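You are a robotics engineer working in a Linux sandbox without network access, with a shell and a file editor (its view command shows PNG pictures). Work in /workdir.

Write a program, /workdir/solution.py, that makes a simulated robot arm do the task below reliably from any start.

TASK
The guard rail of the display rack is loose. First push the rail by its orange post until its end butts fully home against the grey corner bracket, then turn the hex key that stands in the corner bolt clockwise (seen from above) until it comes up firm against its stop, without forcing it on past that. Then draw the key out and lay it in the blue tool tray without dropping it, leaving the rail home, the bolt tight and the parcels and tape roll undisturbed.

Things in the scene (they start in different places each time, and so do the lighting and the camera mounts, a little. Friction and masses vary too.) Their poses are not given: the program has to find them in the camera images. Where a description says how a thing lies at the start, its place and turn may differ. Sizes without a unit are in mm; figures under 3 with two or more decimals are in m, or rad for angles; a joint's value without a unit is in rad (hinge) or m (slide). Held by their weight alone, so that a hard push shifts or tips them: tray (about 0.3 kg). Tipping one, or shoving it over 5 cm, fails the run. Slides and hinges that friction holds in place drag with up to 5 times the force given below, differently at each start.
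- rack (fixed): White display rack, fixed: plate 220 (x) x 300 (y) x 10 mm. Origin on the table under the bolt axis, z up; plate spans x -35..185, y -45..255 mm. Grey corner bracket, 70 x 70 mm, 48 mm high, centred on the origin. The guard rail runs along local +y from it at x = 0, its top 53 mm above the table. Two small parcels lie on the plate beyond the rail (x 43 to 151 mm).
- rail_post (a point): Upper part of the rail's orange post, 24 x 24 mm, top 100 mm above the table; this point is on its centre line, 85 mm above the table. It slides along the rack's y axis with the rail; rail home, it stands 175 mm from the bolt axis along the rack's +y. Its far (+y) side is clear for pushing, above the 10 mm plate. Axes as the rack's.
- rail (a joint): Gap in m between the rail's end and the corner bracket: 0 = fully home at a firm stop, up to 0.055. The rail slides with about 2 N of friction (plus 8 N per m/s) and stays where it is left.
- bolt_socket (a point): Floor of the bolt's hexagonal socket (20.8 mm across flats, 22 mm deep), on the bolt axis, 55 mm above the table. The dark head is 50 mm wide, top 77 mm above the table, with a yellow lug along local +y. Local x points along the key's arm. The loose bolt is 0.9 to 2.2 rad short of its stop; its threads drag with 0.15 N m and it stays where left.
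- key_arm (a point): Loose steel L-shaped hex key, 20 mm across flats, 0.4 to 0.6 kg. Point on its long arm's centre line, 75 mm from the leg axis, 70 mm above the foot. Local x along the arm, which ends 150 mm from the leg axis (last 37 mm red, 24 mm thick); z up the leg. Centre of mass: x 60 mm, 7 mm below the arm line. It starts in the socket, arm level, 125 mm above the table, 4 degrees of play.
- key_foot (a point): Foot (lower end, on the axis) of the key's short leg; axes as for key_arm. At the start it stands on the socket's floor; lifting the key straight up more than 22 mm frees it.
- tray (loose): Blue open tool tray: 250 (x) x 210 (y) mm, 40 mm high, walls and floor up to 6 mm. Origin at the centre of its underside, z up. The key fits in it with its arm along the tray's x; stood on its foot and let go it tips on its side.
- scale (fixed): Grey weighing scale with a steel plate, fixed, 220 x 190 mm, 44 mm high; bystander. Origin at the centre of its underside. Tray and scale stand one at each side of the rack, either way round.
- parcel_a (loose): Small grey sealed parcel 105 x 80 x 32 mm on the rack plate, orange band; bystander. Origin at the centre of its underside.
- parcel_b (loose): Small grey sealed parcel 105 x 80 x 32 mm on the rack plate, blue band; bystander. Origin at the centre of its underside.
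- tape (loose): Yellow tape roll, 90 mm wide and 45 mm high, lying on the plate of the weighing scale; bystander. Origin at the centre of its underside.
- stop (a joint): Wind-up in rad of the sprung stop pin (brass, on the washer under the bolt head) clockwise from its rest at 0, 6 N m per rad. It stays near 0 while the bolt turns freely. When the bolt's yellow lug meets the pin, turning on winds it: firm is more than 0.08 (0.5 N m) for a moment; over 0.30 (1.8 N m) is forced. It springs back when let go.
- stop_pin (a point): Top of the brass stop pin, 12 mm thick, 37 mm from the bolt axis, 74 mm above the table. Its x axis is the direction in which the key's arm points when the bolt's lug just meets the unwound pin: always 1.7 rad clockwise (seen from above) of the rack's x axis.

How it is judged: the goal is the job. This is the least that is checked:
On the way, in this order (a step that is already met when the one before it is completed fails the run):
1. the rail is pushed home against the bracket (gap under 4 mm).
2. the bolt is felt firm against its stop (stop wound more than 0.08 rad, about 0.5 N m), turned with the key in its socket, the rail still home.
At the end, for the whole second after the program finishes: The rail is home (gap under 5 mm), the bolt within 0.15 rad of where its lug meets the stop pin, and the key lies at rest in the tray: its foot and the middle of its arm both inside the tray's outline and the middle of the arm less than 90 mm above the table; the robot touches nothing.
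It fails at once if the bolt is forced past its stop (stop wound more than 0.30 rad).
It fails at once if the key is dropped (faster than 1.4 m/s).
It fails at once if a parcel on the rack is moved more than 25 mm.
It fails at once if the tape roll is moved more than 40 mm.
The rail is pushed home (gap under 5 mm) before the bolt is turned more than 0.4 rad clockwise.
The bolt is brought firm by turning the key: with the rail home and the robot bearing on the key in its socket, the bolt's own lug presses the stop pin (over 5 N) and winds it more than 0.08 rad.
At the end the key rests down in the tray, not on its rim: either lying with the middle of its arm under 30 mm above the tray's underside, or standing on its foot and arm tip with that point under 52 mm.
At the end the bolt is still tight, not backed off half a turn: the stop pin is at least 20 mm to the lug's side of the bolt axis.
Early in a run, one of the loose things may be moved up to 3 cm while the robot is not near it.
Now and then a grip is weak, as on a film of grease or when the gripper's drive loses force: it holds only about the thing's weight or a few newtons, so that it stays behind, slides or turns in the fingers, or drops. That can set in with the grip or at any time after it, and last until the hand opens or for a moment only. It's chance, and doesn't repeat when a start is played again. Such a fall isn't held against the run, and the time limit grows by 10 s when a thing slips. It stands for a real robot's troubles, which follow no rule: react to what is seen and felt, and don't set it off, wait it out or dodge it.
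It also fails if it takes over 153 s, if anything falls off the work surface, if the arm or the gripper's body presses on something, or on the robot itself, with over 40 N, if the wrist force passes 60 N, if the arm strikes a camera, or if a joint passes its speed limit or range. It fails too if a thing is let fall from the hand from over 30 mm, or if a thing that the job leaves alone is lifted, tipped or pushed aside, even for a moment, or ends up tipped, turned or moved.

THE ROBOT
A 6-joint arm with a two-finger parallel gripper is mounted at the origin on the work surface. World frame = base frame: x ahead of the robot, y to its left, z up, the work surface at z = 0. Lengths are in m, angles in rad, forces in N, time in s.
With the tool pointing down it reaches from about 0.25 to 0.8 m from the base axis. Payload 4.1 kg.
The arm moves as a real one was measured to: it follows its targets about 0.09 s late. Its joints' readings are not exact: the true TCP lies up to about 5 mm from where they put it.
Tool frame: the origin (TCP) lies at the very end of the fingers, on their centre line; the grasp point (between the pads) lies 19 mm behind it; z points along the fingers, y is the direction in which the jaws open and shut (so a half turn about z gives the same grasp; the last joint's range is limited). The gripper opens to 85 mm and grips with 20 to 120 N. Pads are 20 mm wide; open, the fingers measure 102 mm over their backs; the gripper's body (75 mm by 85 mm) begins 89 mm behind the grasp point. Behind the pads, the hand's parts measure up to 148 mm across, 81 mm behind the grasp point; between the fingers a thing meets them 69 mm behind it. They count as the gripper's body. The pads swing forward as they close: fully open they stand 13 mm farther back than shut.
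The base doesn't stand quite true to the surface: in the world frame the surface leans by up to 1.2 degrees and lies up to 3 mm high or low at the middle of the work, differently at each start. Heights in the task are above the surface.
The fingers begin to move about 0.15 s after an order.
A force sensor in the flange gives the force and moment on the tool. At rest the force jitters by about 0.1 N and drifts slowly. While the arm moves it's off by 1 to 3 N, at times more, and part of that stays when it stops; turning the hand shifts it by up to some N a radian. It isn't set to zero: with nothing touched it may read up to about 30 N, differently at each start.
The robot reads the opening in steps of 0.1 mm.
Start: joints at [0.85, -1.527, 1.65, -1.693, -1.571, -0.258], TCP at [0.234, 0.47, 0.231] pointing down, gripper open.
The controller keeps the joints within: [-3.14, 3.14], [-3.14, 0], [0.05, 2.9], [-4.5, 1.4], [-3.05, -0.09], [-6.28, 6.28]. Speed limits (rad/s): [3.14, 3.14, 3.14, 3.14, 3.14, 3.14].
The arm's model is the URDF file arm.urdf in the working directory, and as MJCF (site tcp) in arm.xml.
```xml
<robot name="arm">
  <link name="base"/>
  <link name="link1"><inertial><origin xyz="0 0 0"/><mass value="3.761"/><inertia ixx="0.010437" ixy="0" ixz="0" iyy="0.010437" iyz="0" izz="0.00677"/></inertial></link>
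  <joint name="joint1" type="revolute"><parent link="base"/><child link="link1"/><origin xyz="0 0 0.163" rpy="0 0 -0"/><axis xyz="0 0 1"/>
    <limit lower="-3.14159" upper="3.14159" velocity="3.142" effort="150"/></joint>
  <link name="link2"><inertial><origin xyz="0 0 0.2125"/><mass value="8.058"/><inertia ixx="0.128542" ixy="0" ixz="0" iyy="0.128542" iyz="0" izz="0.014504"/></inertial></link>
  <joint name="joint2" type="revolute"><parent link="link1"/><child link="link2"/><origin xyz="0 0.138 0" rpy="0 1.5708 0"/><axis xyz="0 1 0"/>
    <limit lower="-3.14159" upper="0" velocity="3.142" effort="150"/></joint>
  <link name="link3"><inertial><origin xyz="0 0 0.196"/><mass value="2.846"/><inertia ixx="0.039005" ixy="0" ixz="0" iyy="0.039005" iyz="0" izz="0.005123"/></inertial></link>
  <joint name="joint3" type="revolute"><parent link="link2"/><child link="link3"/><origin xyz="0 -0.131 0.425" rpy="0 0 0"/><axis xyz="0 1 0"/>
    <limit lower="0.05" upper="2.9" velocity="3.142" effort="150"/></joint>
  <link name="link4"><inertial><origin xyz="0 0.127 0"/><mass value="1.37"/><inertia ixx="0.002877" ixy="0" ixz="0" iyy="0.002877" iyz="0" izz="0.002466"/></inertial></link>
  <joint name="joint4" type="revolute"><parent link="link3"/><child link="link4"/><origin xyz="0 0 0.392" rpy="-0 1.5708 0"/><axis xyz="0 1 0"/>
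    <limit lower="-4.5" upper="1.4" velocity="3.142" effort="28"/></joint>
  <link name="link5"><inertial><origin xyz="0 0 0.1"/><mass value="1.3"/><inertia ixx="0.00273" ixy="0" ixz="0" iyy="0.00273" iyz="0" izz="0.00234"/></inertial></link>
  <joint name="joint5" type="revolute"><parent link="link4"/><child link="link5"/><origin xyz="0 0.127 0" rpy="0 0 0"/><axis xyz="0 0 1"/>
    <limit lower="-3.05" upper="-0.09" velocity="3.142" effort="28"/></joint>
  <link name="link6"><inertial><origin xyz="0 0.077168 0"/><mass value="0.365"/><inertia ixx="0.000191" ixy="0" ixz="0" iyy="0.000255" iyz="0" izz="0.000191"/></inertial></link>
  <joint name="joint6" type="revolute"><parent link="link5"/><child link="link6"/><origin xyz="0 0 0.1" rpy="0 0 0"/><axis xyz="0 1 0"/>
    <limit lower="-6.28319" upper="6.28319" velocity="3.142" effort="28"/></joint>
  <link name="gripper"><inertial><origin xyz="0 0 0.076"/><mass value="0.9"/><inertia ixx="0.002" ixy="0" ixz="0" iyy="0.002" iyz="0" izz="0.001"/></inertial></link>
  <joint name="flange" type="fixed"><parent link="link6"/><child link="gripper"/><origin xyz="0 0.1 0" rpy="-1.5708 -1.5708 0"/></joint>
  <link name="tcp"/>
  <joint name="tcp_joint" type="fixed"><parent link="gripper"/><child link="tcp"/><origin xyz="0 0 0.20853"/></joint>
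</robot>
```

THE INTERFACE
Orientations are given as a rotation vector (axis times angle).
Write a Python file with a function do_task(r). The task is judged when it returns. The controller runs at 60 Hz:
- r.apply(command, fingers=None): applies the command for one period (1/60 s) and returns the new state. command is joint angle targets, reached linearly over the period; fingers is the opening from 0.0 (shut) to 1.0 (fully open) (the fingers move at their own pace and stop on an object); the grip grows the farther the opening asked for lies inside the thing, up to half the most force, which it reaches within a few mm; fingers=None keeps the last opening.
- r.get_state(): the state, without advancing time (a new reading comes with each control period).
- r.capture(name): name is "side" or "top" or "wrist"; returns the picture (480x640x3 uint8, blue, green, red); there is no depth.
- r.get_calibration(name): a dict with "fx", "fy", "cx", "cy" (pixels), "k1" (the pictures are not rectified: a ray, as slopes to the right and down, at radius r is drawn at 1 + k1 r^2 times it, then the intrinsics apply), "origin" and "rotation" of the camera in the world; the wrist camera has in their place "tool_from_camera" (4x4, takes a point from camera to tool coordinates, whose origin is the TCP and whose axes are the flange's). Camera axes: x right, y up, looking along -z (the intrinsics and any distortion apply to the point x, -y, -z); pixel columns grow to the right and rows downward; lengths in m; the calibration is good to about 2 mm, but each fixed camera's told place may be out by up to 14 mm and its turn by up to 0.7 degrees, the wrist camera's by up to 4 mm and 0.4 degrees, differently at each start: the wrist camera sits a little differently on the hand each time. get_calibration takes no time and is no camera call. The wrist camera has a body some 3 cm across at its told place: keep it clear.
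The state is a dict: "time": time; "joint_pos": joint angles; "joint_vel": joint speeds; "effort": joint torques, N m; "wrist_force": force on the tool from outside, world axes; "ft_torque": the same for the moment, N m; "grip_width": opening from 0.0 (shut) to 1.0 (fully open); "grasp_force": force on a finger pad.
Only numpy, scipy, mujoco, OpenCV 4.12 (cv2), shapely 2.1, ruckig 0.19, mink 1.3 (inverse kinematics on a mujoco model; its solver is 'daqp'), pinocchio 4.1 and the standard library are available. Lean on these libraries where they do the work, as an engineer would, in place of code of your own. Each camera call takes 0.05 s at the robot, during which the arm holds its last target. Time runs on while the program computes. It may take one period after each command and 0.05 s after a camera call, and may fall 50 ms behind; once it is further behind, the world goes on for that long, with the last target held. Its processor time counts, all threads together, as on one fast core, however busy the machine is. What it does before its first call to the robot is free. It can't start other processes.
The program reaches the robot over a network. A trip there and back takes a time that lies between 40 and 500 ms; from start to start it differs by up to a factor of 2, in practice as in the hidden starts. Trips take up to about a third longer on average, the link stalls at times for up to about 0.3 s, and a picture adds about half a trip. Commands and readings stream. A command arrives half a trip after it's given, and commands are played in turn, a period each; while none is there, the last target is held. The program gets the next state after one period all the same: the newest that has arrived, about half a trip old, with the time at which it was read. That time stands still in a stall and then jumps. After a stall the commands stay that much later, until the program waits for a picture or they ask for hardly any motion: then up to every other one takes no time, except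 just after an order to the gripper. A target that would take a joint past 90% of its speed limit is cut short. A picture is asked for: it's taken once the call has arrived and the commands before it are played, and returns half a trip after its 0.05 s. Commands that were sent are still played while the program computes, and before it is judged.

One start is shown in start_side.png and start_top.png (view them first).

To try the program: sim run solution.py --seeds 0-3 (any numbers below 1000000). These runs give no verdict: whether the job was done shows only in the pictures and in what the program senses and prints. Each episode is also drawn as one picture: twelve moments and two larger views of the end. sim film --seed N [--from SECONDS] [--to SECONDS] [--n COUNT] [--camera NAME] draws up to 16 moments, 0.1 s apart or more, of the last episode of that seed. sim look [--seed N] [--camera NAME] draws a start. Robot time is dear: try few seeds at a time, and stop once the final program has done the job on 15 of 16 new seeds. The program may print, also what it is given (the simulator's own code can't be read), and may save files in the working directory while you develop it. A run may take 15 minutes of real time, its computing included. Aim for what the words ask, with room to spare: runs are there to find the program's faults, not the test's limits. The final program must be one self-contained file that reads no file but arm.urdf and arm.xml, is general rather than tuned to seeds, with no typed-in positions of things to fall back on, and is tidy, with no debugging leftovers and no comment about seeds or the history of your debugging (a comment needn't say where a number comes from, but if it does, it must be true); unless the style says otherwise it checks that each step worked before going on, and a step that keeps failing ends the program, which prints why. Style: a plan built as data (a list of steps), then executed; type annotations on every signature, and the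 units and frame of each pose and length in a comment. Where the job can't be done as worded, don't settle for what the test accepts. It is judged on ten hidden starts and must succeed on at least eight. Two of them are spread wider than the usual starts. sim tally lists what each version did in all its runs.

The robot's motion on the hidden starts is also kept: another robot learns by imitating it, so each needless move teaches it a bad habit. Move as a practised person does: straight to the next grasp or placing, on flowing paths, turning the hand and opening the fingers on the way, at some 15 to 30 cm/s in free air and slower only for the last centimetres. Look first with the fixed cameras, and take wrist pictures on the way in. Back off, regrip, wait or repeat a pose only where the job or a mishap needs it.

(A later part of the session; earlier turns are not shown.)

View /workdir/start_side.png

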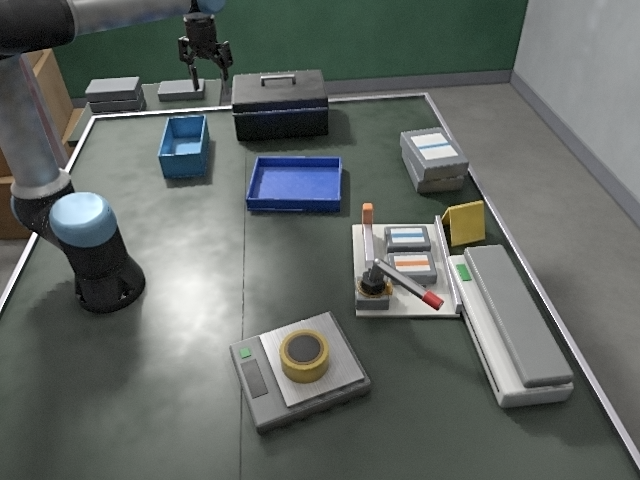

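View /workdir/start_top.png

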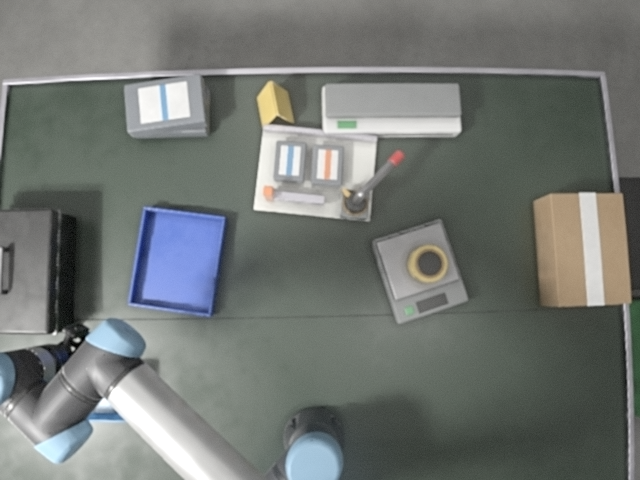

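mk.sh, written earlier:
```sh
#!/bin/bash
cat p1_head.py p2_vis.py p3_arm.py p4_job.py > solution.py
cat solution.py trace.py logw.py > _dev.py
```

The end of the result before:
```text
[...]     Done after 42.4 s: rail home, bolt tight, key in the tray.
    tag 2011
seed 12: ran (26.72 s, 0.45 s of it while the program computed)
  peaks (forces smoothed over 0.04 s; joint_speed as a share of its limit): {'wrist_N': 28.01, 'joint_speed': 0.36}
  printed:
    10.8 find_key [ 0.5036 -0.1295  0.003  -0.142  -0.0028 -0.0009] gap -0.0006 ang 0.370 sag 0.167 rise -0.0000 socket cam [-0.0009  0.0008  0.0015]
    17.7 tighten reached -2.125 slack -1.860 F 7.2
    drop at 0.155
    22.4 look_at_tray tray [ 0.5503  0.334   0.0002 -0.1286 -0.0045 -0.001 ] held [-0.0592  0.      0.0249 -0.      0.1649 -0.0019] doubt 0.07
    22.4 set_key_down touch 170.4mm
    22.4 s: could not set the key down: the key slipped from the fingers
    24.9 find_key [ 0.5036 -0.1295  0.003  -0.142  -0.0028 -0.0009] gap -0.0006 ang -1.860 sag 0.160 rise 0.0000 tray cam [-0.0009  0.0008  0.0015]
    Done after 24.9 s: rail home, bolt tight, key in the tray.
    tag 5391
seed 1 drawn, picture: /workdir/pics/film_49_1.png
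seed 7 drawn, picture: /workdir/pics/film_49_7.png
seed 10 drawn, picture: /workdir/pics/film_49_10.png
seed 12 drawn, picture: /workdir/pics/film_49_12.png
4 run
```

```bash
cd /workdir; python t2.py | grep X; python - <<'E'
import pickle,cv2,numpy as np
S={t:[s[1] for s in pickle.load(open(f'data/r{t}.pkl','rb'))['shots']] for t in('4108','5561','5391','2011')}
print([len(s) for s in S.values()])
ims=[S['4108'][-1],S['5561'][-1],S['5391'][-1]]+S['2011'][-3:]
cv2.imwrite('pics/z2.png',np.vstack([np.hstack(ims[:3]),np.hstack(ims[3:])]))
E
cat p4_job.py | head -0; sim run _lug.py --seeds 100-103 | grep -v -e survey
```

View /workdir/pics/z2.png

```text
15 [ 0.3637 -0.327   0.0798] ['X 1/0.00', '2 1/0.00', '0 1/0.01', '0 0/0.01', '1 2/0.00']
[7, 6, 6, 8]
seed 100: ran (32.27 s, 0.88 s of it while the program computed)
  peaks (forces smoothed over 0.04 s; joint_speed as a share of its limit): {'wrist_N': 22.39, 'joint_speed': 0.36}
  printed:
    3.6 look_at_rack [ 0.5794 -0.0821 -0.0016 -0.201   0.0059 -0.0039] gap 0.0544 ang 0.114 sag 0.157 rise -0.0001 socket cam [0.0027 0.0009 0.0011]
    7.8 push_rail at -2.5mm
    10.2 find_key [ 0.5807 -0.0826 -0.0029 -0.2023  0.0064 -0.004 ] gap -0.0010 ang 0.096 sag 0.164 rise -0.0001 socket cam [0.0027 0.0009 0.0011]
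    16.4 tighten reached -2.109 slack -1.844 F 7.8
    20.5 look_at_tray tray [ 0.5875  0.3408 -0.0031  0.1079  0.0081 -0.0033] held [-0.056   0.0006  0.0325 -0.0094  0.3422 -0.0034] doubt 0.02
    23.9 set_key_down touch 16.5mm
    26.8 release_key [-0.0714  0.0105  0.0119  0.0242]
    Done after 26.8 s: rail home, bolt tight, key in the tray.
    tag 8327
seed 101: ran (34.75 s, 0.78 s of it while the program computed)
  peaks (forces smoothed over 0.04 s; joint_speed as a share of its limit): {'wrist_N': 29.38, 'joint_speed': 0.6}
  printed:
    4.2 look_at_rack [ 0.5863 -0.1028 -0.0031  0.0455 -0.0031 -0.0011] gap 0.0342 ang 0.460 sag 0.165 rise -0.0001 socket cam [ 0.0022 -0.0003  0.0025]
    8.1 push_rail at -2.7mm
    10.7 find_key [ 0.5864 -0.1037 -0.0022  0.0431 -0.0037 -0.0009] gap 0.0003 ang 0.477 sag 0.165 rise -0.0002 socket cam [ 0.0022 -0.0003  0.0025]
    17.7 tighten reached -2.128 slack -1.866 F 10.2
    21.9 look_at_tray tray [ 0.3449 -0.4488 -0.0015  0.1114 -0.0096 -0.0019] held [-0.0595 -0.0001  0.025   0.0001  0.1616 -0.0026] doubt 0.0
    25.1 set_key_down touch -0.6mm
    28.6 release_key [-0.0691 -0.0126  0.0195  0.0237]
    Done after 28.6 s: rail home, bolt tight, key in the tray.
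    tag 3324
seed 102: ran (34.73 s, 0.78 s of it while the program computed)
  peaks (forces smoothed over 0.04 s; joint_speed as a share of its limit): {'wrist_N': 27.08, 'joint_speed': 0.47}
  printed:
    4.0 look_at_rack [ 0.4622 -0.1904 -0.0061 -0.0816  0.0053 -0.0027] gap 0.0438 ang 0.472 sag 0.156 rise 0.0000 socket cam [-0.0009  0.0004 -0.0021]
    8.1 push_rail at -3.0mm
    10.7 find_key [ 0.464  -0.1896 -0.0037 -0.081   0.0056 -0.0022] gap -0.0020 ang 0.483 sag 0.169 rise -0.0000 socket cam [-0.0009  0.0004 -0.0021]
    17.6 tighten reached -2.115 slack -1.852 F 22.9
    21.7 look_at_tray tray [ 0.5334 -0.4071 -0.0074  0.0782  0.0002  0.0027] held [-0.06    0.0003  0.0239  0.0027  0.1685  0.0007] doubt 0.0
    25.2 set_key_down touch -1.7mm
    28.6 release_key [-0.0719 -0.0054  0.018  -0.0131]
    Done after 28.6 s: rail home, bolt tight, key in the tray.
    tag 8495
seed 103: ran (31.67 s, 0.72 s of it while the program computed)
  peaks (forces smoothed over 0.04 s; joint_speed as a share of its limit): {'wrist_N': 23.97, 'joint_speed': 0.32}
  printed:
    2.9 look_at_rack [ 0.4653 -0.0008  0.      0.1585  0.0002 -0.003 ] gap 0.0505 ang 0.120 sag 0.162 rise -0.0000 socket cam [ 0.0021 -0.0014 -0.0009]
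    7.3 push_rail at -4.1mm
    9.8 find_key [ 0.4671 -0.0018 -0.0011  0.1589  0.0003 -0.0031] gap -0.0017 ang 0.110 sag 0.170 rise -0.0001 socket cam [ 0.0021 -0.0014 -0.0009]
    15.9 tighten reached -2.110 slack -1.845 F 7.0
    20.4 look_at_tray tray [ 0.3347  0.4159 -0.0024 -0.0846 -0.0055  0.0022] held [-0.0596 -0.      0.0223 -0.0001  0.1431 -0.0031] doubt 0.0
    23.4 set_key_down touch 0.7mm
    26.4 release_key [-0.0735 -0.0014  0.0178  0.0584]
    Done after 26.4 s: rail home, bolt tight, key in the tray.
    tag 3305
seed 100 drawn, picture: /workdir/pics/film_53_100.png
seed 101 drawn, picture: /workdir/pics/film_53_101.png
seed 102 drawn, picture: /workdir/pics/film_53_102.png
seed 103 drawn, picture: /workdir/pics/film_53_103.png
4 run
```

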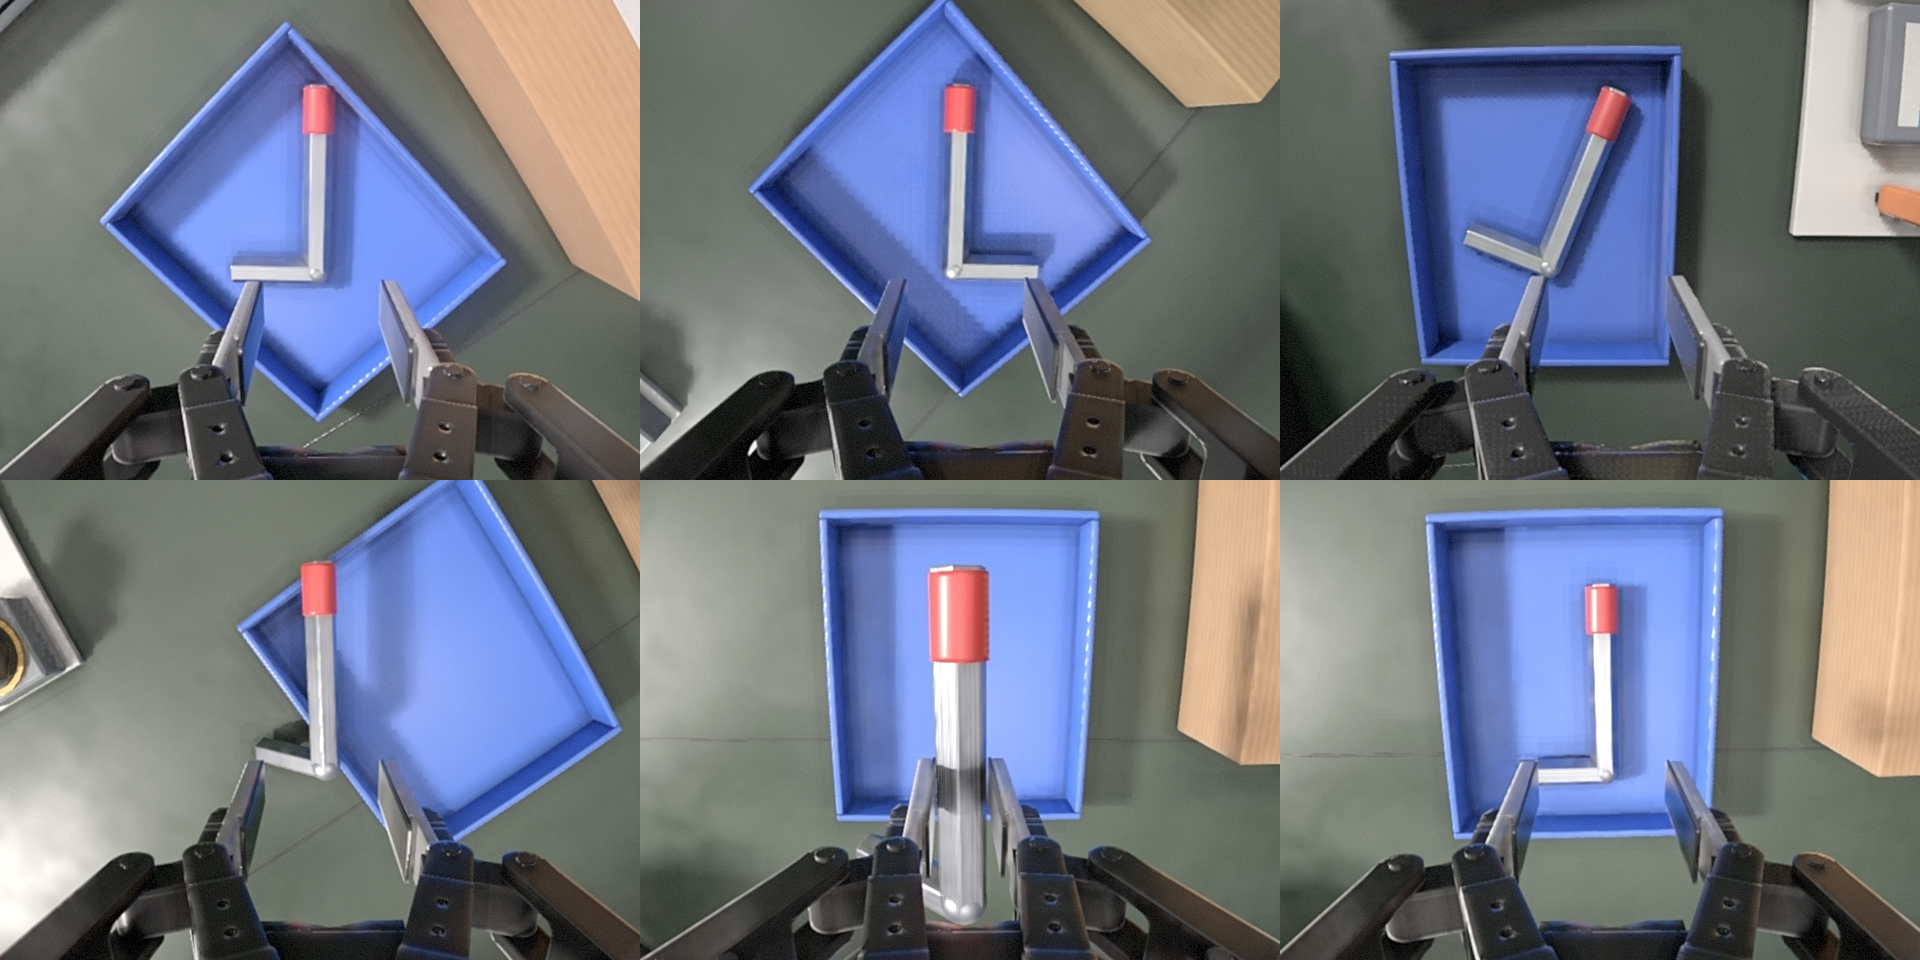

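```bash
cd /workdir; python - <<'E'
from ed import *
sub('p2_vis.py','return image * (grey.mean() / grey)','return image * (170 / grey)','made neutral."""','at a set neutral grey."""')
sub('p4_job.py','''    if sleeve_shift > 0.008:
        job.doubt = max(job.doubt, 0.02)
''','''    job.doubt = max(job.doubt, 2.5 * (sleeve_shift - 0.003))  # sliding down and tipping look alike
''')
import cv2,numpy as np
cv2.imwrite('pics/z2.png',np.hstack([cv2.imread(f'pics/lug_{t}.png') for t in (8327,3324,8495,3305)]))
E
./mk.sh; python t2.py | cut -c1-110; python plot.py 8327 10 27; python curve.py 8327 3324 8495 3305; sed -n '/--- steps/,$p' solution.py; awk 'length>120' solution.py; wc solution.py
```

View /workdir/pics/z2.png

View /workdir/pics/z.png

```text
0 [ 0.4073 -0.3199  0.0327] ['1 1/0.00', '3 2/0.01', '2 1/0.01', '2 2/0.01', '2 4/0.00']
1 [ 0.4431 -0.3909  0.1451] ['0 1/0.00', 'X 2/0.00', '1 0/0.00', '0 0/0.00', '0 1/0.01']
2 [0.4212 0.4351 0.1181] ['1 1/0.00', '1 1/0.01', '0 0/0.02', '1 1/0.00', '1 1/0.01']
3 [ 0.4175 -0.2923  0.0419] ['1 0/0.00', '1 0/0.00', '0 1/0.00', '1 0/0.00', '0 0/0.00']
4 [ 0.5106  0.3707 -0.0572] ['1 1/0.01', '0 1/0.01', '0 0/0.01', '0 4/0.00', '0 7/0.00']
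5 [ 0.5089  0.4288 -0.0069] ['0 4/0.01', '1 2/0.01', '0 2/0.00', '0 1/0.00', '0 5/0.01']
6 [0.4731 0.4219 0.0802] ['1 1/0.00', '0 1/0.00', '2 1/0.00', '1 1/0.01', '0 4/0.02']
7 [ 0.4258  0.3556 -0.1564] ['0 3/0.01', 'X 4/0.00', '1 1/0.01', '1 1/0.00', '1 5/0.01']
8 [ 0.4258 -0.4037 -0.1364] ['3 0/0.00', '1 0/0.00', '4 1/0.00', '1 0/0.00', '1 1/0.01']
9 [ 0.4028 -0.3259  0.1063] ['0 2/0.01', '1 1/0.01', '0 0/0.00', '0 2/0.01', '0 5/0.01']
10 [ 0.3561 -0.3713  0.0061] ['0 1/0.01', '1 1/0.00', '1 1/0.00', '1 0/0.00', '0 2/0.01']
11 [ 0.5032  0.3826 -0.0428] ['1 1/0.00', '1 3/0.01', '1 2/0.01', '1 1/0.00', '0 2/0.00']
12 [ 0.5691  0.3311 -0.1331] ['1 1/0.00', 'X 4/0.01', '1 1/0.00', '1 1/0.00', '1 2/0.01']
13 [0.462  0.4468 0.0673] ['4 3/0.00', '5 1/0.00', '4 5/0.00', '4 3/0.01', '3 6/0.01']
14 [0.3829 0.2948 0.0575] ['1 2/0.01', '1 1/0.00', '1 1/0.00', '0 1/0.00', '0 4/0.01']
15 [ 0.3633 -0.327   0.0807] ['0 1/0.00', '2 1/0.00', '1 1/0.00', '1 1/0.00', '1 2/0.00']
16 [ 0.4904  0.3586 -0.1091] ['1 1/0.01', '1 3/0.00', '0 1/0.00', '0 1/0.01', '0 3/0.01']
17 [ 0.3323 -0.3928  0.1249] ['1 1/0.01', '1 0/0.00', '1 1/0.00', '0 1/0.00', '1 1/0.00']
            -1.70 -1.75 -1.80 -1.85 -1.90 -1.95 -2.00 -2.05 -2.10 -2.15 -2.20 -2.25 -2.30 -2.35
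8327  0.05  0.01  0.01  0.01  0.10  0.23  0.36  0.47  0.58  0.60                               peak 0.68 slope 0.19 M [1.9 0.7] Fz -4
3324  1.72 -0.02  0.03  0.03  0.16  0.31  0.44  0.61  0.75  0.84                               peak 0.92 slope -0.52 M [1.4 0.7] Fz -4
8495  0.22 -0.01  0.01  0.01  0.06  0.24  0.38  0.52  0.63  0.66                               peak 0.77 slope 0.15 M [-0.2 -6.2] Fz 10
3305  0.09  0.00  0.01 -0.00  0.08  0.23  0.37  0.52  0.63  0.68                               peak 0.78 slope 0.07 M [ 0.  -2.2] Fz 0
# ------------------------------------------------------------------------------------- steps

TRAVEL, APPROACH = 0.27, 0.13  # m/s: in free air, and on the way in to a thing
LOOK_HEIGHT = 0.205  # m, of the TCP above the table for wrist pictures
PUSH_HEIGHT, PUSH_ROLL = 0.078, -0.25  # m and rad, rack frame: the fingertips lead towards the bracket
HOME_FORCE = 15.0  # N, well above what the sliding rail takes
FORCE_LIMIT = 38.0  # N
GOOD_GRIP = 35.0  # N on a pad; the full grip is 60 N
KEY_OPENING, GRIP_OPENING = 0.050, 0.008  # m, orders to the fingers: round the key, and gripping it
GRIP_DEPTH = 0.015  # m, from the key's centre line down to the TCP
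# The key twists in its socket as the stop winds, so the torque rises at only about 2.7 N m per rad of
# the hand, and at about 0.85 N m above the drag the hexagon rides over. The turn ends short of that.
RISING_TORQUE = 0.35  # N m above the threads' drag: the lug is on the pin
FINISH_ANGLE = 0.16  # rad that the hand turns on from there
FIRM_TORQUE = 0.58  # N m above the drag that must then be felt: the stop is wound 0.1 rad
SLACK_ANGLE = 0.10  # rad back from where the torque was rising: the key is slack, the lug still on the pin
LAST_ANGLE = STOP_ANGLE - 1.5  # rad, rack frame: as far as a key that has ridden over one face needs
DRAW_HEIGHT = 0.060  # m
LAY_ROLL = 0.65  # rad, by which the key is leaned towards its side before it is set down
MIDDLE_YAW = -1.5  # rad, hand yaws are kept within half a turn of this to spare the last joint


@dataclass
class Job:
    """The robot and what is known of the scene. Poses and frames are in the world frame."""
    arm: Arm
    rack: Rack | None = None
    tray: Array | None = None  # pose
    key: Array | None = None  # frame in which the key was last seen or held
    held: Array | None = None  # the key's frame within the hand's
    key_place: str = "socket"  # "socket", "loose" or "tray"
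    at_post: bool = False  # the fingers are still against the post
    key_touched: bool = False
    tight: bool = False
    doubt: float = 0.0  # m, how much lower than reckoned the held key may hang

    def hand_for(self, key: Array) -> Array:
        """The hand pose that puts the held key in the given frame."""
        return pose_of(key @ np.linalg.inv(self.held), self.arm.pose[3])

    def hand_in_socket(self, angle: float, sag: float = 0.0, rise: float = 0.0) -> Array:
        """The hand pose for the held key's heading and sag (rad, rack frame) and rise (m) in the socket."""
        key = frame(*self.rack.pose) @ key_in_socket(angle, sag, rise)
        return pose_of(key @ np.linalg.inv(self.held), self.rack.pose[3] + angle)

    def key_lost(self) -> bool:
        """Whether the fingers have closed on nothing."""
        return self.arm.width < GRIP_OPENING + 0.003

    def grip_weak(self) -> bool:
        return self.arm.state["grasp_force"] < GOOD_GRIP

    def table_height(self, point: Array) -> float:
        """The table's z (m, world frame) under a point, from the rack's plane."""
        return float(point[2] - self.rack.local(point)[2])

    def outside_tray(self, points: Array) -> Array:
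        """How far (m) points of the world frame lie outside the tray's outline; negative inside."""
        return np.max(np.abs(moved(np.linalg.inv(frame(*self.tray)), points)[..., :2]) - TRAY_HALF, -1)

    def floor_height(self, point: Array) -> float:
        """The z (m, world frame) of the tray's floor or else the table under a point."""
        return self.tray[2] + TRAY_FLOOR if self.outside_tray(point) < 0 else self.table_height(point)


def raised(pose: Array, height: float) -> Array:
    """The pose moved up by height (m)."""
    return pose + [0, 0, height, 0, 0, 0]


def grip_pose(key: Array, along: float = KEY_BALANCE_X) -> Array:
    """The upright hand pose (world frame) that takes the key's arm at along (m, key frame)."""
    x, y, z = moved(key, [along, 0, 0])
    depth = GRIP_DEPTH if leg_down(key) else GRIP_DEPTH / 2
    return np.array([x, y, z - depth, pose_of(key, MIDDLE_YAW)[3], 0, 0])


def survey(job: Job) -> None:
    view = job.arm.fixed_view("top")
    job.rack, job.tray = find_rack(view), find_tray(view)


def push_pose(rack: Rack, gap: float, height: float = PUSH_HEIGHT) -> Array:
    """The hand pose at which the shut fingers touch the post while the rail's gap is gap (m)."""
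    return rack.at(0, POST_HOME_Y + POST_HALF + PAD_THICKNESS + gap, height, PUSH_ROLL)


def look_at_rack(job: Job) -> None:
    arm, guess = job.arm, job.rack
    arm.follow(leave_post(job) + [Leg(push_pose(guess, guess.gap + 0.02, LOOK_HEIGHT), TRAVEL)], blend=0.5)
    view = arm.wrist_view()
    rack, _ = fit_rack(view, guess, 48, place=0.015, height=0.005, yaw=0.04, lean=0.012)
    level = replace(rack, pose=rack.pose * [1, 1, 1, 1, 0.5, 0.5], key_sag=Rack.key_sag)
    rack, matched = fit_rack(view, level, 4, place=0.005, height=0.005, yaw=0.02, lean=0.006)
    if matched["plate"] < 0.5 or matched["post"] < 0.3:
        raise StepFailed("the plate and the post do not show where they should")
    job.tray[:2] += rack.pose[:2] - guess.pose[:2]  # the top camera misplaces both alike
    job.rack = rack


def push_rail(job: Job) -> None:
    arm, rack = job.arm, job.rack
    arm.tare()

    def resisted() -> bool:
        return arm.sideways_force() @ frame(*rack.pose)[:3, 1] > HOME_FORCE or arm.force() > FORCE_LIMIT

    firm = arm.follow([Leg(push_pose(rack, rack.gap + 0.018, POST_TOP + 0.01), 0.2, opening=0.0),
                       Leg(push_pose(rack, rack.gap + 0.012), APPROACH),
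                       Leg(push_pose(rack, 0.003), 0.05),
                       Leg(push_pose(rack, -0.004), 0.007),
                       Leg(push_pose(rack, -0.013), 0.003)], resisted)
    gap = rack.local(arm.hand()[:3, 3])[1] - rack.local(push_pose(rack, 0)[:3])[1]
    job.rack, job.at_post = replace(rack, gap=max(gap, 0.0)), True
    if not firm or gap > 0.003:
        raise StepFailed(f"the rail met no firm stop at its home (fingers {gap * 1000:.0f} mm from it)")


def leave_post(job: Job) -> list[Leg]:
    """The way back from the post and up over it, if the fingers are there."""
    gap, was_there, job.at_post = job.rack.gap + 0.010, job.at_post, False
    way = [Leg(push_pose(job.rack, gap), 0.1), Leg(push_pose(job.rack, gap, POST_TOP + 0.04), 0.2)]
    return way if was_there else []


def look_in_socket(job: Job) -> bool:
    """Picture the key from just above its grip; returns whether it stands in the socket."""
    arm, rack = job.arm, job.rack
    arm.follow(leave_post(job) + [Leg(raised(grip_pose(rack.key()), 0.08), TRAVEL, KEY_OPENING)])
    view = arm.wrist_view()
    for patch in view.blobs("red", 36, 200)[:1]:
        x, y, _ = rack.local(view.on_level(patch.mean(0), rack.pose[2] + SAGGED_SLEEVE[2]))
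        guess = replace(rack, key_angle=MIDDLE_YAW + wrap(np.arctan2(y, x) - MIDDLE_YAW))
        seen, matched = fit_rack(view, guess, 12, place=0.002, height=0.002, yaw=0.006, lean=0.002,
                                 sag=0.06 if job.key_touched else 0.015, rise=0.008 if job.tight else 0.0005)
        upright = abs(np.hypot(x, y) - SAGGED_SLEEVE[0]) < 0.02 and seen.key_rise > -0.010 and seen.key_sag < 0.4
        if matched["sleeve"] > 0.4 and upright:
            job.rack, job.key = seen, seen.key()
            return True
    return False


def key_lies_in_tray(job: Job) -> bool:
    """Whether the key, as last seen, is down inside the tray's walls."""
    ends = moved(job.key, [(KEY_LENGTH, 0, 0), (0, 0, 0), (0, 0, -KEY_LEG)])
    return bool(job.outside_tray(ends).max() < -0.003 and ends[0, 2] - job.tray[2] < 0.9 * TRAY_RIM)


def look_for_loose_key(job: Job) -> None:
    """Find a key that is out of the socket: roughly with a fixed camera, then from above."""
    arm = job.arm
    sleeve = moved(job.key, [SLEEVE_MIDDLE, 0, 0])
    height = job.floor_height(sleeve) + SLEEVE_RADIUS
    for name in ("top", "side"):
        view = arm.fixed_view(name)
        patch = find_sleeve(view, height)
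        if patch is not None:
            sleeve = view.on_level(patch.mean(0), height)
            break
    yaw = arm.pose[3]
    for _ in range(2):  # again with the hand along the key, if it lies otherwise
        above = moved(frame(sleeve[0], sleeve[1], height, yaw), [-0.085, 0, LOOK_HEIGHT - 0.03])
        arm.follow([Leg(np.r_[above, yaw, 0, 0], TRAVEL, KEY_OPENING)])
        view = arm.wrist_view()
        key = find_loose_key(view, height)
        if key is None:
            raise StepFailed("the key is not to be seen")
        job.key, sleeve, yaw = key, moved(key, [SLEEVE_MIDDLE, 0, 0]), grip_pose(key)[3]
        if abs(yaw - arm.pose[3]) < 0.5:
            break
    if job.outside_tray(sleeve) < 0.08:
        refit_tray(job, view)
    above_floor = sleeve[2] - SLEEVE_RADIUS - job.floor_height(sleeve)
    if above_floor < 0.015:
        job.key[2, 3] -= above_floor
    free = job.outside_tray(moved(job.key, [(KEY_LENGTH, 0, 0), (0, 0, 0), (KEY_LENGTH / 2, 0, 0)])).min() > 0.02
    job.doubt = 0.015 if free and above_floor < 0.015 else KEY_LEG  # a propped key may lie any way up
    job.key_place = "tray" if key_lies_in_tray(job) else "loose"


def find_key(job: Job) -> None:
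    if job.key_place == "socket" and look_in_socket(job):
        return
    if not job.tight:
        raise StepFailed("the key does not show in its socket")
    job.key_place = "loose"
    look_for_loose_key(job)


def confirm_rail(job: Job) -> None:
    """The picture of the key shows the post too, unless the hand hides it."""
    if job.rack.gap > 0.005:
        raise StepFailed(f"the rail shows a gap of {job.rack.gap * 1000:.0f} mm")


def reach_for_loose_key(job: Job) -> None:
    """Lower the fingers round a fallen key, clear of the tray's walls, feeling for what lies under it."""
    arm = job.arm
    fingers = box((-0.012, 0.012), np.linspace(-1, 1, 5) * (KEY_OPENING / 2 + 0.010), (0,))  # m, hand frame

    def over_wall(pose: Array) -> bool:
        outside = job.outside_tray(moved(frame(*pose), fingers))
        return bool(outside.min() < 0.003 and outside.max() > -0.009)

    pose = min((grip_pose(job.key, KEY_BALANCE_X + shift) for shift in (0, -0.015, 0.015, -0.03, 0.03)),
               key=over_wall)
    floor = job.floor_height(pose[:3])
    pose[2] = max(pose[2], floor + 0.004)
    x, y, _ = job.rack.local(pose[:3])
    over_rack = PLATE_X[0] - 0.035 < x < PLATE_X[1] + 0.035 and PLATE_Y[0] - 0.035 < y < PLATE_Y[1] + 0.035
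    obstacle = HEAD_TOP if over_rack else TRAY_RIM if over_wall(pose) else 0.0
    creep = raised(pose, max(0.012, floor + obstacle + 0.005 - pose[2]))
    arm.follow([Leg(np.r_[pose[:2], floor + KEY_HEIGHT, pose[3:]], 0.2), Leg(creep, APPROACH)])
    arm.tare()
    if arm.follow([Leg(pose, 0.006)], lambda: arm.wrench()[2] > 7):
        arm.follow([Leg(raised(pose_of(arm.hand(), pose[3]), 0.005), 0.04)])


def grip_key(job: Job) -> None:
    arm = job.arm
    job.key_touched = True
    if job.key_place == "socket":
        pose = grip_pose(job.key)
        arm.tare()
        if arm.follow([Leg(raised(pose, 0.035), APPROACH), Leg(pose, 0.08)], lambda: arm.force() > 18):
            raise StepFailed("the fingers struck something on the way to the key")
    else:
        reach_for_loose_key(job)
    arm.tare()
    arm.opening = GRIP_OPENING
    shut = arm.hold(1.8, lambda: arm.width < KEY_FLATS + 0.004)
    if not (shut and arm.hold(0.4, lambda: not job.grip_weak())) or job.key_lost():
        raise StepFailed(f"the fingers closed to {arm.width * 1000:.0f} mm with {arm.state['grasp_force']:.0f} N")
    job.held = np.linalg.inv(frame(*arm.pose)) @ job.key


def tighten(job: Job) -> None:
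    """Level the key and turn it until the stop is felt, and then by a set angle more."""
    arm, rack = job.arm, job.rack
    legs = []
    for angle in np.arange(rack.key_angle - 0.02, min(LAST_ANGLE, rack.key_angle - 0.5), -0.02):
        unsettled = max(0.0, 1 - (rack.key_angle - angle) / 0.3)
        rate = 1.0 if angle > STOP_ANGLE + 0.02 else 0.35 if angle > STOP_ANGLE - 0.15 else 0.2  # rad/s
        legs.append(Leg(job.hand_in_socket(angle, unsettled * rack.key_sag, unsettled * rack.key_rise),
                        rate * KEY_BALANCE_X))
    free = []  # (hand angle, torque) short of the stop: the drag, plus the sensor's drift as it turns
    excess, rising_at = 0.0, None  # N m above the drag; rad, rack frame

    def feel() -> bool:
        """Take in the latest reading; returns whether the bolt is firm."""
        nonlocal excess, rising_at
        angle = pose_of(arm.hand(), rack.pose[3] + STOP_ANGLE)[3] - rack.pose[3]
        torque = arm.torque_about(frame(*rack.pose))
        if STOP_ANGLE < angle < min(STOP_ANGLE + 0.5, rack.key_angle - 0.3):
            free.append((angle, torque))
        elif angle < STOP_ANGLE:
            measured = len(free) > 10 and free[0][0] - free[-1][0] > 0.25
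            excess = torque - (np.polyval(np.polyfit(*np.transpose(free), 1), angle) if measured else THREAD_DRAG)
            if rising_at is None and excess > RISING_TORQUE:
                rising_at = angle
        return excess > FIRM_TORQUE

    def done() -> bool:
        feel()
        finished = rising_at is not None and arm.pose[3] - rack.pose[3] < rising_at - FINISH_ANGLE
        return finished or excess > 1.1 or job.key_lost() or arm.force() > FORCE_LIMIT

    arm.follow(legs, done)
    job.tight = feel() or arm.hold(1.2, feel)
    slack = arm.pose[3] - rack.pose[3] if rising_at is None else rising_at + SLACK_ANGLE
    job.rack = replace(rack, key_angle=slack, key_sag=Rack.key_sag, key_rise=0.0)
    if not job.tight:
        arm.follow(unwinding(job))
        raise StepFailed(f"no firm stop: only {excess:.2f} N m above the threads' drag")


def unwinding(job: Job) -> list[Leg]:
    """The way back from the wound stop to where the key stands slack in the socket."""
    angles = np.linspace(job.arm.pose[3] - job.rack.pose[3], job.rack.key_angle, 8)[1:]
    return [Leg(job.hand_in_socket(angle, rise=job.rack.key_rise), 0.7 * KEY_BALANCE_X) for angle in angles]


def lay_heading(job: Job) -> float:
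    """The key's heading (rad, world frame) along the tray's x.

    A key that hangs leg down points away from the robot, so that tipping it does not fold the arm up.
    """
    near = np.arctan2(job.tray[1], job.tray[0]) / 2 if leg_down(job.held) else job.arm.pose[3]
    return near + wrap(2 * (job.tray[3] - near)) / 2


def carry_key(job: Job) -> None:
    """Draw the key out, or lift it from where it lies, and bring it over the tray."""
    arm, rack = job.arm, job.rack
    if job.key_place == "socket" and job.grip_weak():
        arm.follow(unwinding(job))
        raise StepFailed("the grip has gone weak")
    if job.key_place == "socket":
        legs = unwinding(job) + [Leg(job.hand_in_socket(rack.key_angle, rise=SOCKET_DEPTH + 0.004), 0.06),
                                 Leg(job.hand_in_socket(rack.key_angle, rise=DRAW_HEIGHT), APPROACH)]
    else:
        legs = [Leg(raised(arm.pose, 0.02), 0.08),
                Leg(np.r_[arm.pose[:2], rack.pose[2] + LOOK_HEIGHT - 0.02, arm.pose[3:]], 0.2)]
    start, heading = legs[-1].pose, lay_heading(job)
    over = np.r_[moved(frame(*job.tray[:3], heading), [-0.02, 0, LOOK_HEIGHT]), heading, start[4], 0]
    if (rack.local(start[:3])[1] - POST_HOME_Y) * (rack.local(over[:3])[1] - POST_HOME_Y) < 0:
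        halfway = (start + over) / 2
        x, y, z = rack.local(halfway[:3])
        halfway[:3] = rack.at(min(x, PLATE_X[0] - 0.08), y, z)[:3]  # the key stays off the parcels
        legs.append(Leg(halfway, TRAVEL))
    legs.append(Leg(over, TRAVEL))

    def trouble() -> bool:
        job.key = arm.hand() @ job.held
        return job.key_lost() or arm.force() > FORCE_LIMIT

    if arm.follow(legs, trouble, blend=0.5):
        raise StepFailed("the key slipped from the fingers" if job.key_lost() else "the key is stuck")


def refit_tray(job: Job, view: View) -> bool:
    """Correct the pose of the tray, which may have been shifted; returns whether the view shows its rim."""
    tray = np.r_[job.tray[:2], job.table_height(job.tray[:3]), job.tray[3], 0, 0]
    for search, spread in ((70, 0.03), (14, 0.01)):
        tray, matched = fit_outlines(view, [TRAY_PART], tray, np.array([spread, spread, 0.004, 0.1, 0.01, 0.01]), search)
    if matched[0] > 0.4:
        job.tray = tray
    return matched[0] > 0.4


def look_at_tray(job: Job) -> None:
    """One picture gives the tray's pose and shows whether the key has moved in the fingers."""
    arm = job.arm
    view = arm.wrist_view()
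    if not refit_tray(job, view):
        raise StepFailed("the tray's rim does not show below the hand")
    hand, pads = arm.hand(), frame(z=GRIP_DEPTH)

    def held(slip: Array) -> Array:
        """The key in the hand after sliding (x, y, z; m) and turning (yaw, pitch; rad) between the pads."""
        return pads @ frame(*slip) @ np.linalg.inv(pads) @ job.held

    slip = np.zeros(5)
    for search in (48, 6):
        slip, matched = fit_outlines(view, [Part(SLEEVE, lambda p: hand @ held(p), "red")], slip,
                                     np.array([0.008, 0.001, 0.003, 0.05, 0.15]), search)
    if matched[0] < 0.5:
        job.doubt = KEY_LEG
        return
    sleeve_shift = np.linalg.norm(moved(held(slip) - job.held, [SLEEVE_MIDDLE, 0, 0]))
    job.held = held(slip)
    job.doubt = max(job.doubt, 2.5 * (sleeve_shift - 0.003))  # sliding down and tipping look alike


def resting_key(job: Job) -> Array:
    """The frame in which the held key meets the tray's floor.

    A key that hangs leg down is leaned, the hand towards the rack and away from the table's edges,
    and tipped until foot and sleeve touch together. One that was picked up lying stays as it lay.
    """
    floor = frame(*job.tray) @ frame(z=TRAY_FLOOR, yaw=lay_heading(job) - job.tray[3])
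    if not leg_down(job.held):
        roll = pose_of(job.held)[5]
        return floor @ frame(-KEY_LENGTH / 2, -0.015 * np.sign(roll), SLEEVE_RADIUS, roll=roll)
    roll = -LAY_ROLL * np.sign(floor[:3, 1] @ (job.rack.pose[:3] - job.tray[:3]))
    foot = circle(KEY_FLATS / np.sqrt(3), 6) - [0, 0, KEY_LEG]

    def lowest(points: Array, pitch: float) -> float:
        return moved(frame(pitch=pitch, roll=roll), points)[:, 2].min()

    pitch = brentq(lambda trial: lowest(foot, trial) - lowest(SLEEVE, trial), 0, 1)
    return floor @ frame(-KEY_LENGTH / 2 + 0.01, 0.01 * np.sign(roll), -lowest(foot, pitch), 0, pitch, roll)


def set_key_down(job: Job) -> None:
    """Lean the key on the way down, and creep the last stretch until the tray's floor is felt."""
    if job.key_lost():
        raise StepFailed("the key slipped from the fingers")
    arm, rest = job.arm, job.hand_for(resting_key(job))
    clear = raised(rest, 0.007 + job.doubt)
    pressed = 0  # readings in a row

    def touched() -> bool:
        nonlocal pressed
        job.key = arm.hand() @ job.held
        if arm.hand()[2, 3] > clear[2] + 0.003:
            arm.tare()  # tilting and braking both shift the readings
            return job.key_lost()
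        pressed = pressed + 1 if np.linalg.norm(arm.sideways_force()) > 2.0 or arm.wrench()[2] > 6 else 0
        return job.key_lost() or pressed >= 3

    felt = arm.follow([Leg(raised(clear, 0.03), 0.2), Leg(clear, 0.08),
                       Leg(raised(rest, -0.014 - job.doubt / 2), 0.007)], touched)
    felt = felt or arm.hold(0.8, touched)
    if job.key_lost():
        raise StepFailed("the key slipped from the fingers")
    if not felt:
        raise StepFailed("the key did not meet the tray's floor")


def release_key(job: Job) -> None:
    """Open slowly, so that the lower finger lets the key down on its side, withdraw, and look."""
    arm = job.arm
    touch = pose_of(arm.hand(), arm.pose[3])
    back = np.r_[frame(*touch)[:3, 2], 0, 0, 0]  # unit step away from the fingertips
    start = arm.pose
    easing = [Leg(start + share * (touch + 0.002 * back - start), 0.006, KEY_FLATS + share * 0.035)
              for share in np.linspace(0.05, 1, 20)]
    away = raised(touch + 0.03 * back, 0.10) * [1, 1, 1, 1, 0, 0.5]
    arm.follow(easing + [Leg(touch + 0.03 * back, 0.06), Leg(away, 0.2)])
    job.key_place = "loose"
    key = find_loose_key(arm.wrist_view(), job.tray[2] + TRAY_FLOOR + SLEEVE_RADIUS)
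    if key is None:
        raise StepFailed("the key does not show in the tray")
    job.key = key
    if not key_lies_in_tray(job):
        raise StepFailed("the key does not lie down inside the tray's walls")
    job.key_place = "tray"


def let_go(job: Job) -> None:
    """Free the fingers of a key that stands in the socket, lies somewhere or is gone, and rise clear."""
    arm = job.arm
    if job.key_place == "socket" and job.tight and np.linalg.norm(job.rack.local(job.key[:3, 3])[:2]) > 0.04:
        job.key_place = "loose"
    if arm.opening < KEY_OPENING and not job.key_lost():
        arm.opening = KEY_OPENING
        arm.hold(0.4)
    rise = job.rack.pose[2] + KEY_HEIGHT + 0.04 - arm.pose[2]
    if rise > 0:
        arm.follow([Leg(raised(arm.pose, rise), APPROACH, KEY_OPENING)])


# -------------------------------------------------------------------------------------- plan

MAX_FAILURES = 4  # of one step


@dataclass(frozen=True)
class Step:
    """One entry of the plan. Its action checks its own effect and raises StepFailed without it."""
    name: str
    action: Callable[[Job], None]
    resume_at: str | None = None  # the step to go on from after a failure; by default this one
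    recover: Callable[[Job], None] | None = None  # done after a failure, before going on
    needed: Callable[[Job], bool] = lambda job: True


def build_plan() -> list[Step]:
    """The job as a list of steps. After any mishap with the key, it is looked for afresh."""
    def key_step(name: str, action: Callable[[Job], None],
                 needed: Callable[[Job], bool] = lambda job: job.key_place != "tray") -> Step:
        return Step(name, action, "find the key", let_go, needed)

    return [
        Step("find rack and tray", survey),
        Step("look at the rack", look_at_rack, "find rack and tray"),
        Step("push the rail home", push_rail, "look at the rack"),
        Step("find the key", find_key),
        Step("confirm the rail is home", confirm_rail, "look at the rack", needed=lambda job: not job.key_touched),
        key_step("grip the key", grip_key),
        key_step("tighten the bolt", tighten, lambda job: not job.tight),
        key_step("carry the key to the tray", carry_key),
        Step("look at tray and key", look_at_tray, needed=lambda job: job.key_place != "tray"),
        key_step("set the key down", set_key_down),
        key_step("let the key go", release_key),
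    ]


def execute(plan: Sequence[Step], job: Job) -> None:
    """Run the steps in turn. A step that keeps failing ends the run."""
    names = [step.name for step in plan]
    failures = dict.fromkeys(names, 0)
    index = 0
    while index < len(plan):
        step = plan[index]
        try:
            if step.needed(job):
                step.action(job)
            index += 1
        except StepFailed as failure:
            failures[step.name] += 1
            print(f"{job.arm.state['time']:.1f} s: could not {step.name}: {failure}")
            if failures[step.name] >= MAX_FAILURES:
                print(f"Stopping: could not {step.name} in {MAX_FAILURES} tries.")
                return
            if step.recover is not None:
                step.recover(job)
            index = names.index(step.resume_at or step.name)
    print(f"Done after {job.arm.state['time']:.1f} s: rail home, bolt tight, key in the tray.")


def do_task(r: Any) -> None:
    try:
        execute(build_plan(), Job(Arm(r)))
    except OutOfReach as failure:
        print(f"Stopping: {failure}.")
        tray, matched = fit_outlines(view, [TRAY_PART], tray, np.array([spread, spread, 0.004, 0.1, 0.01, 0.01]), search)
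 1100  6850 53458 solution.py
```

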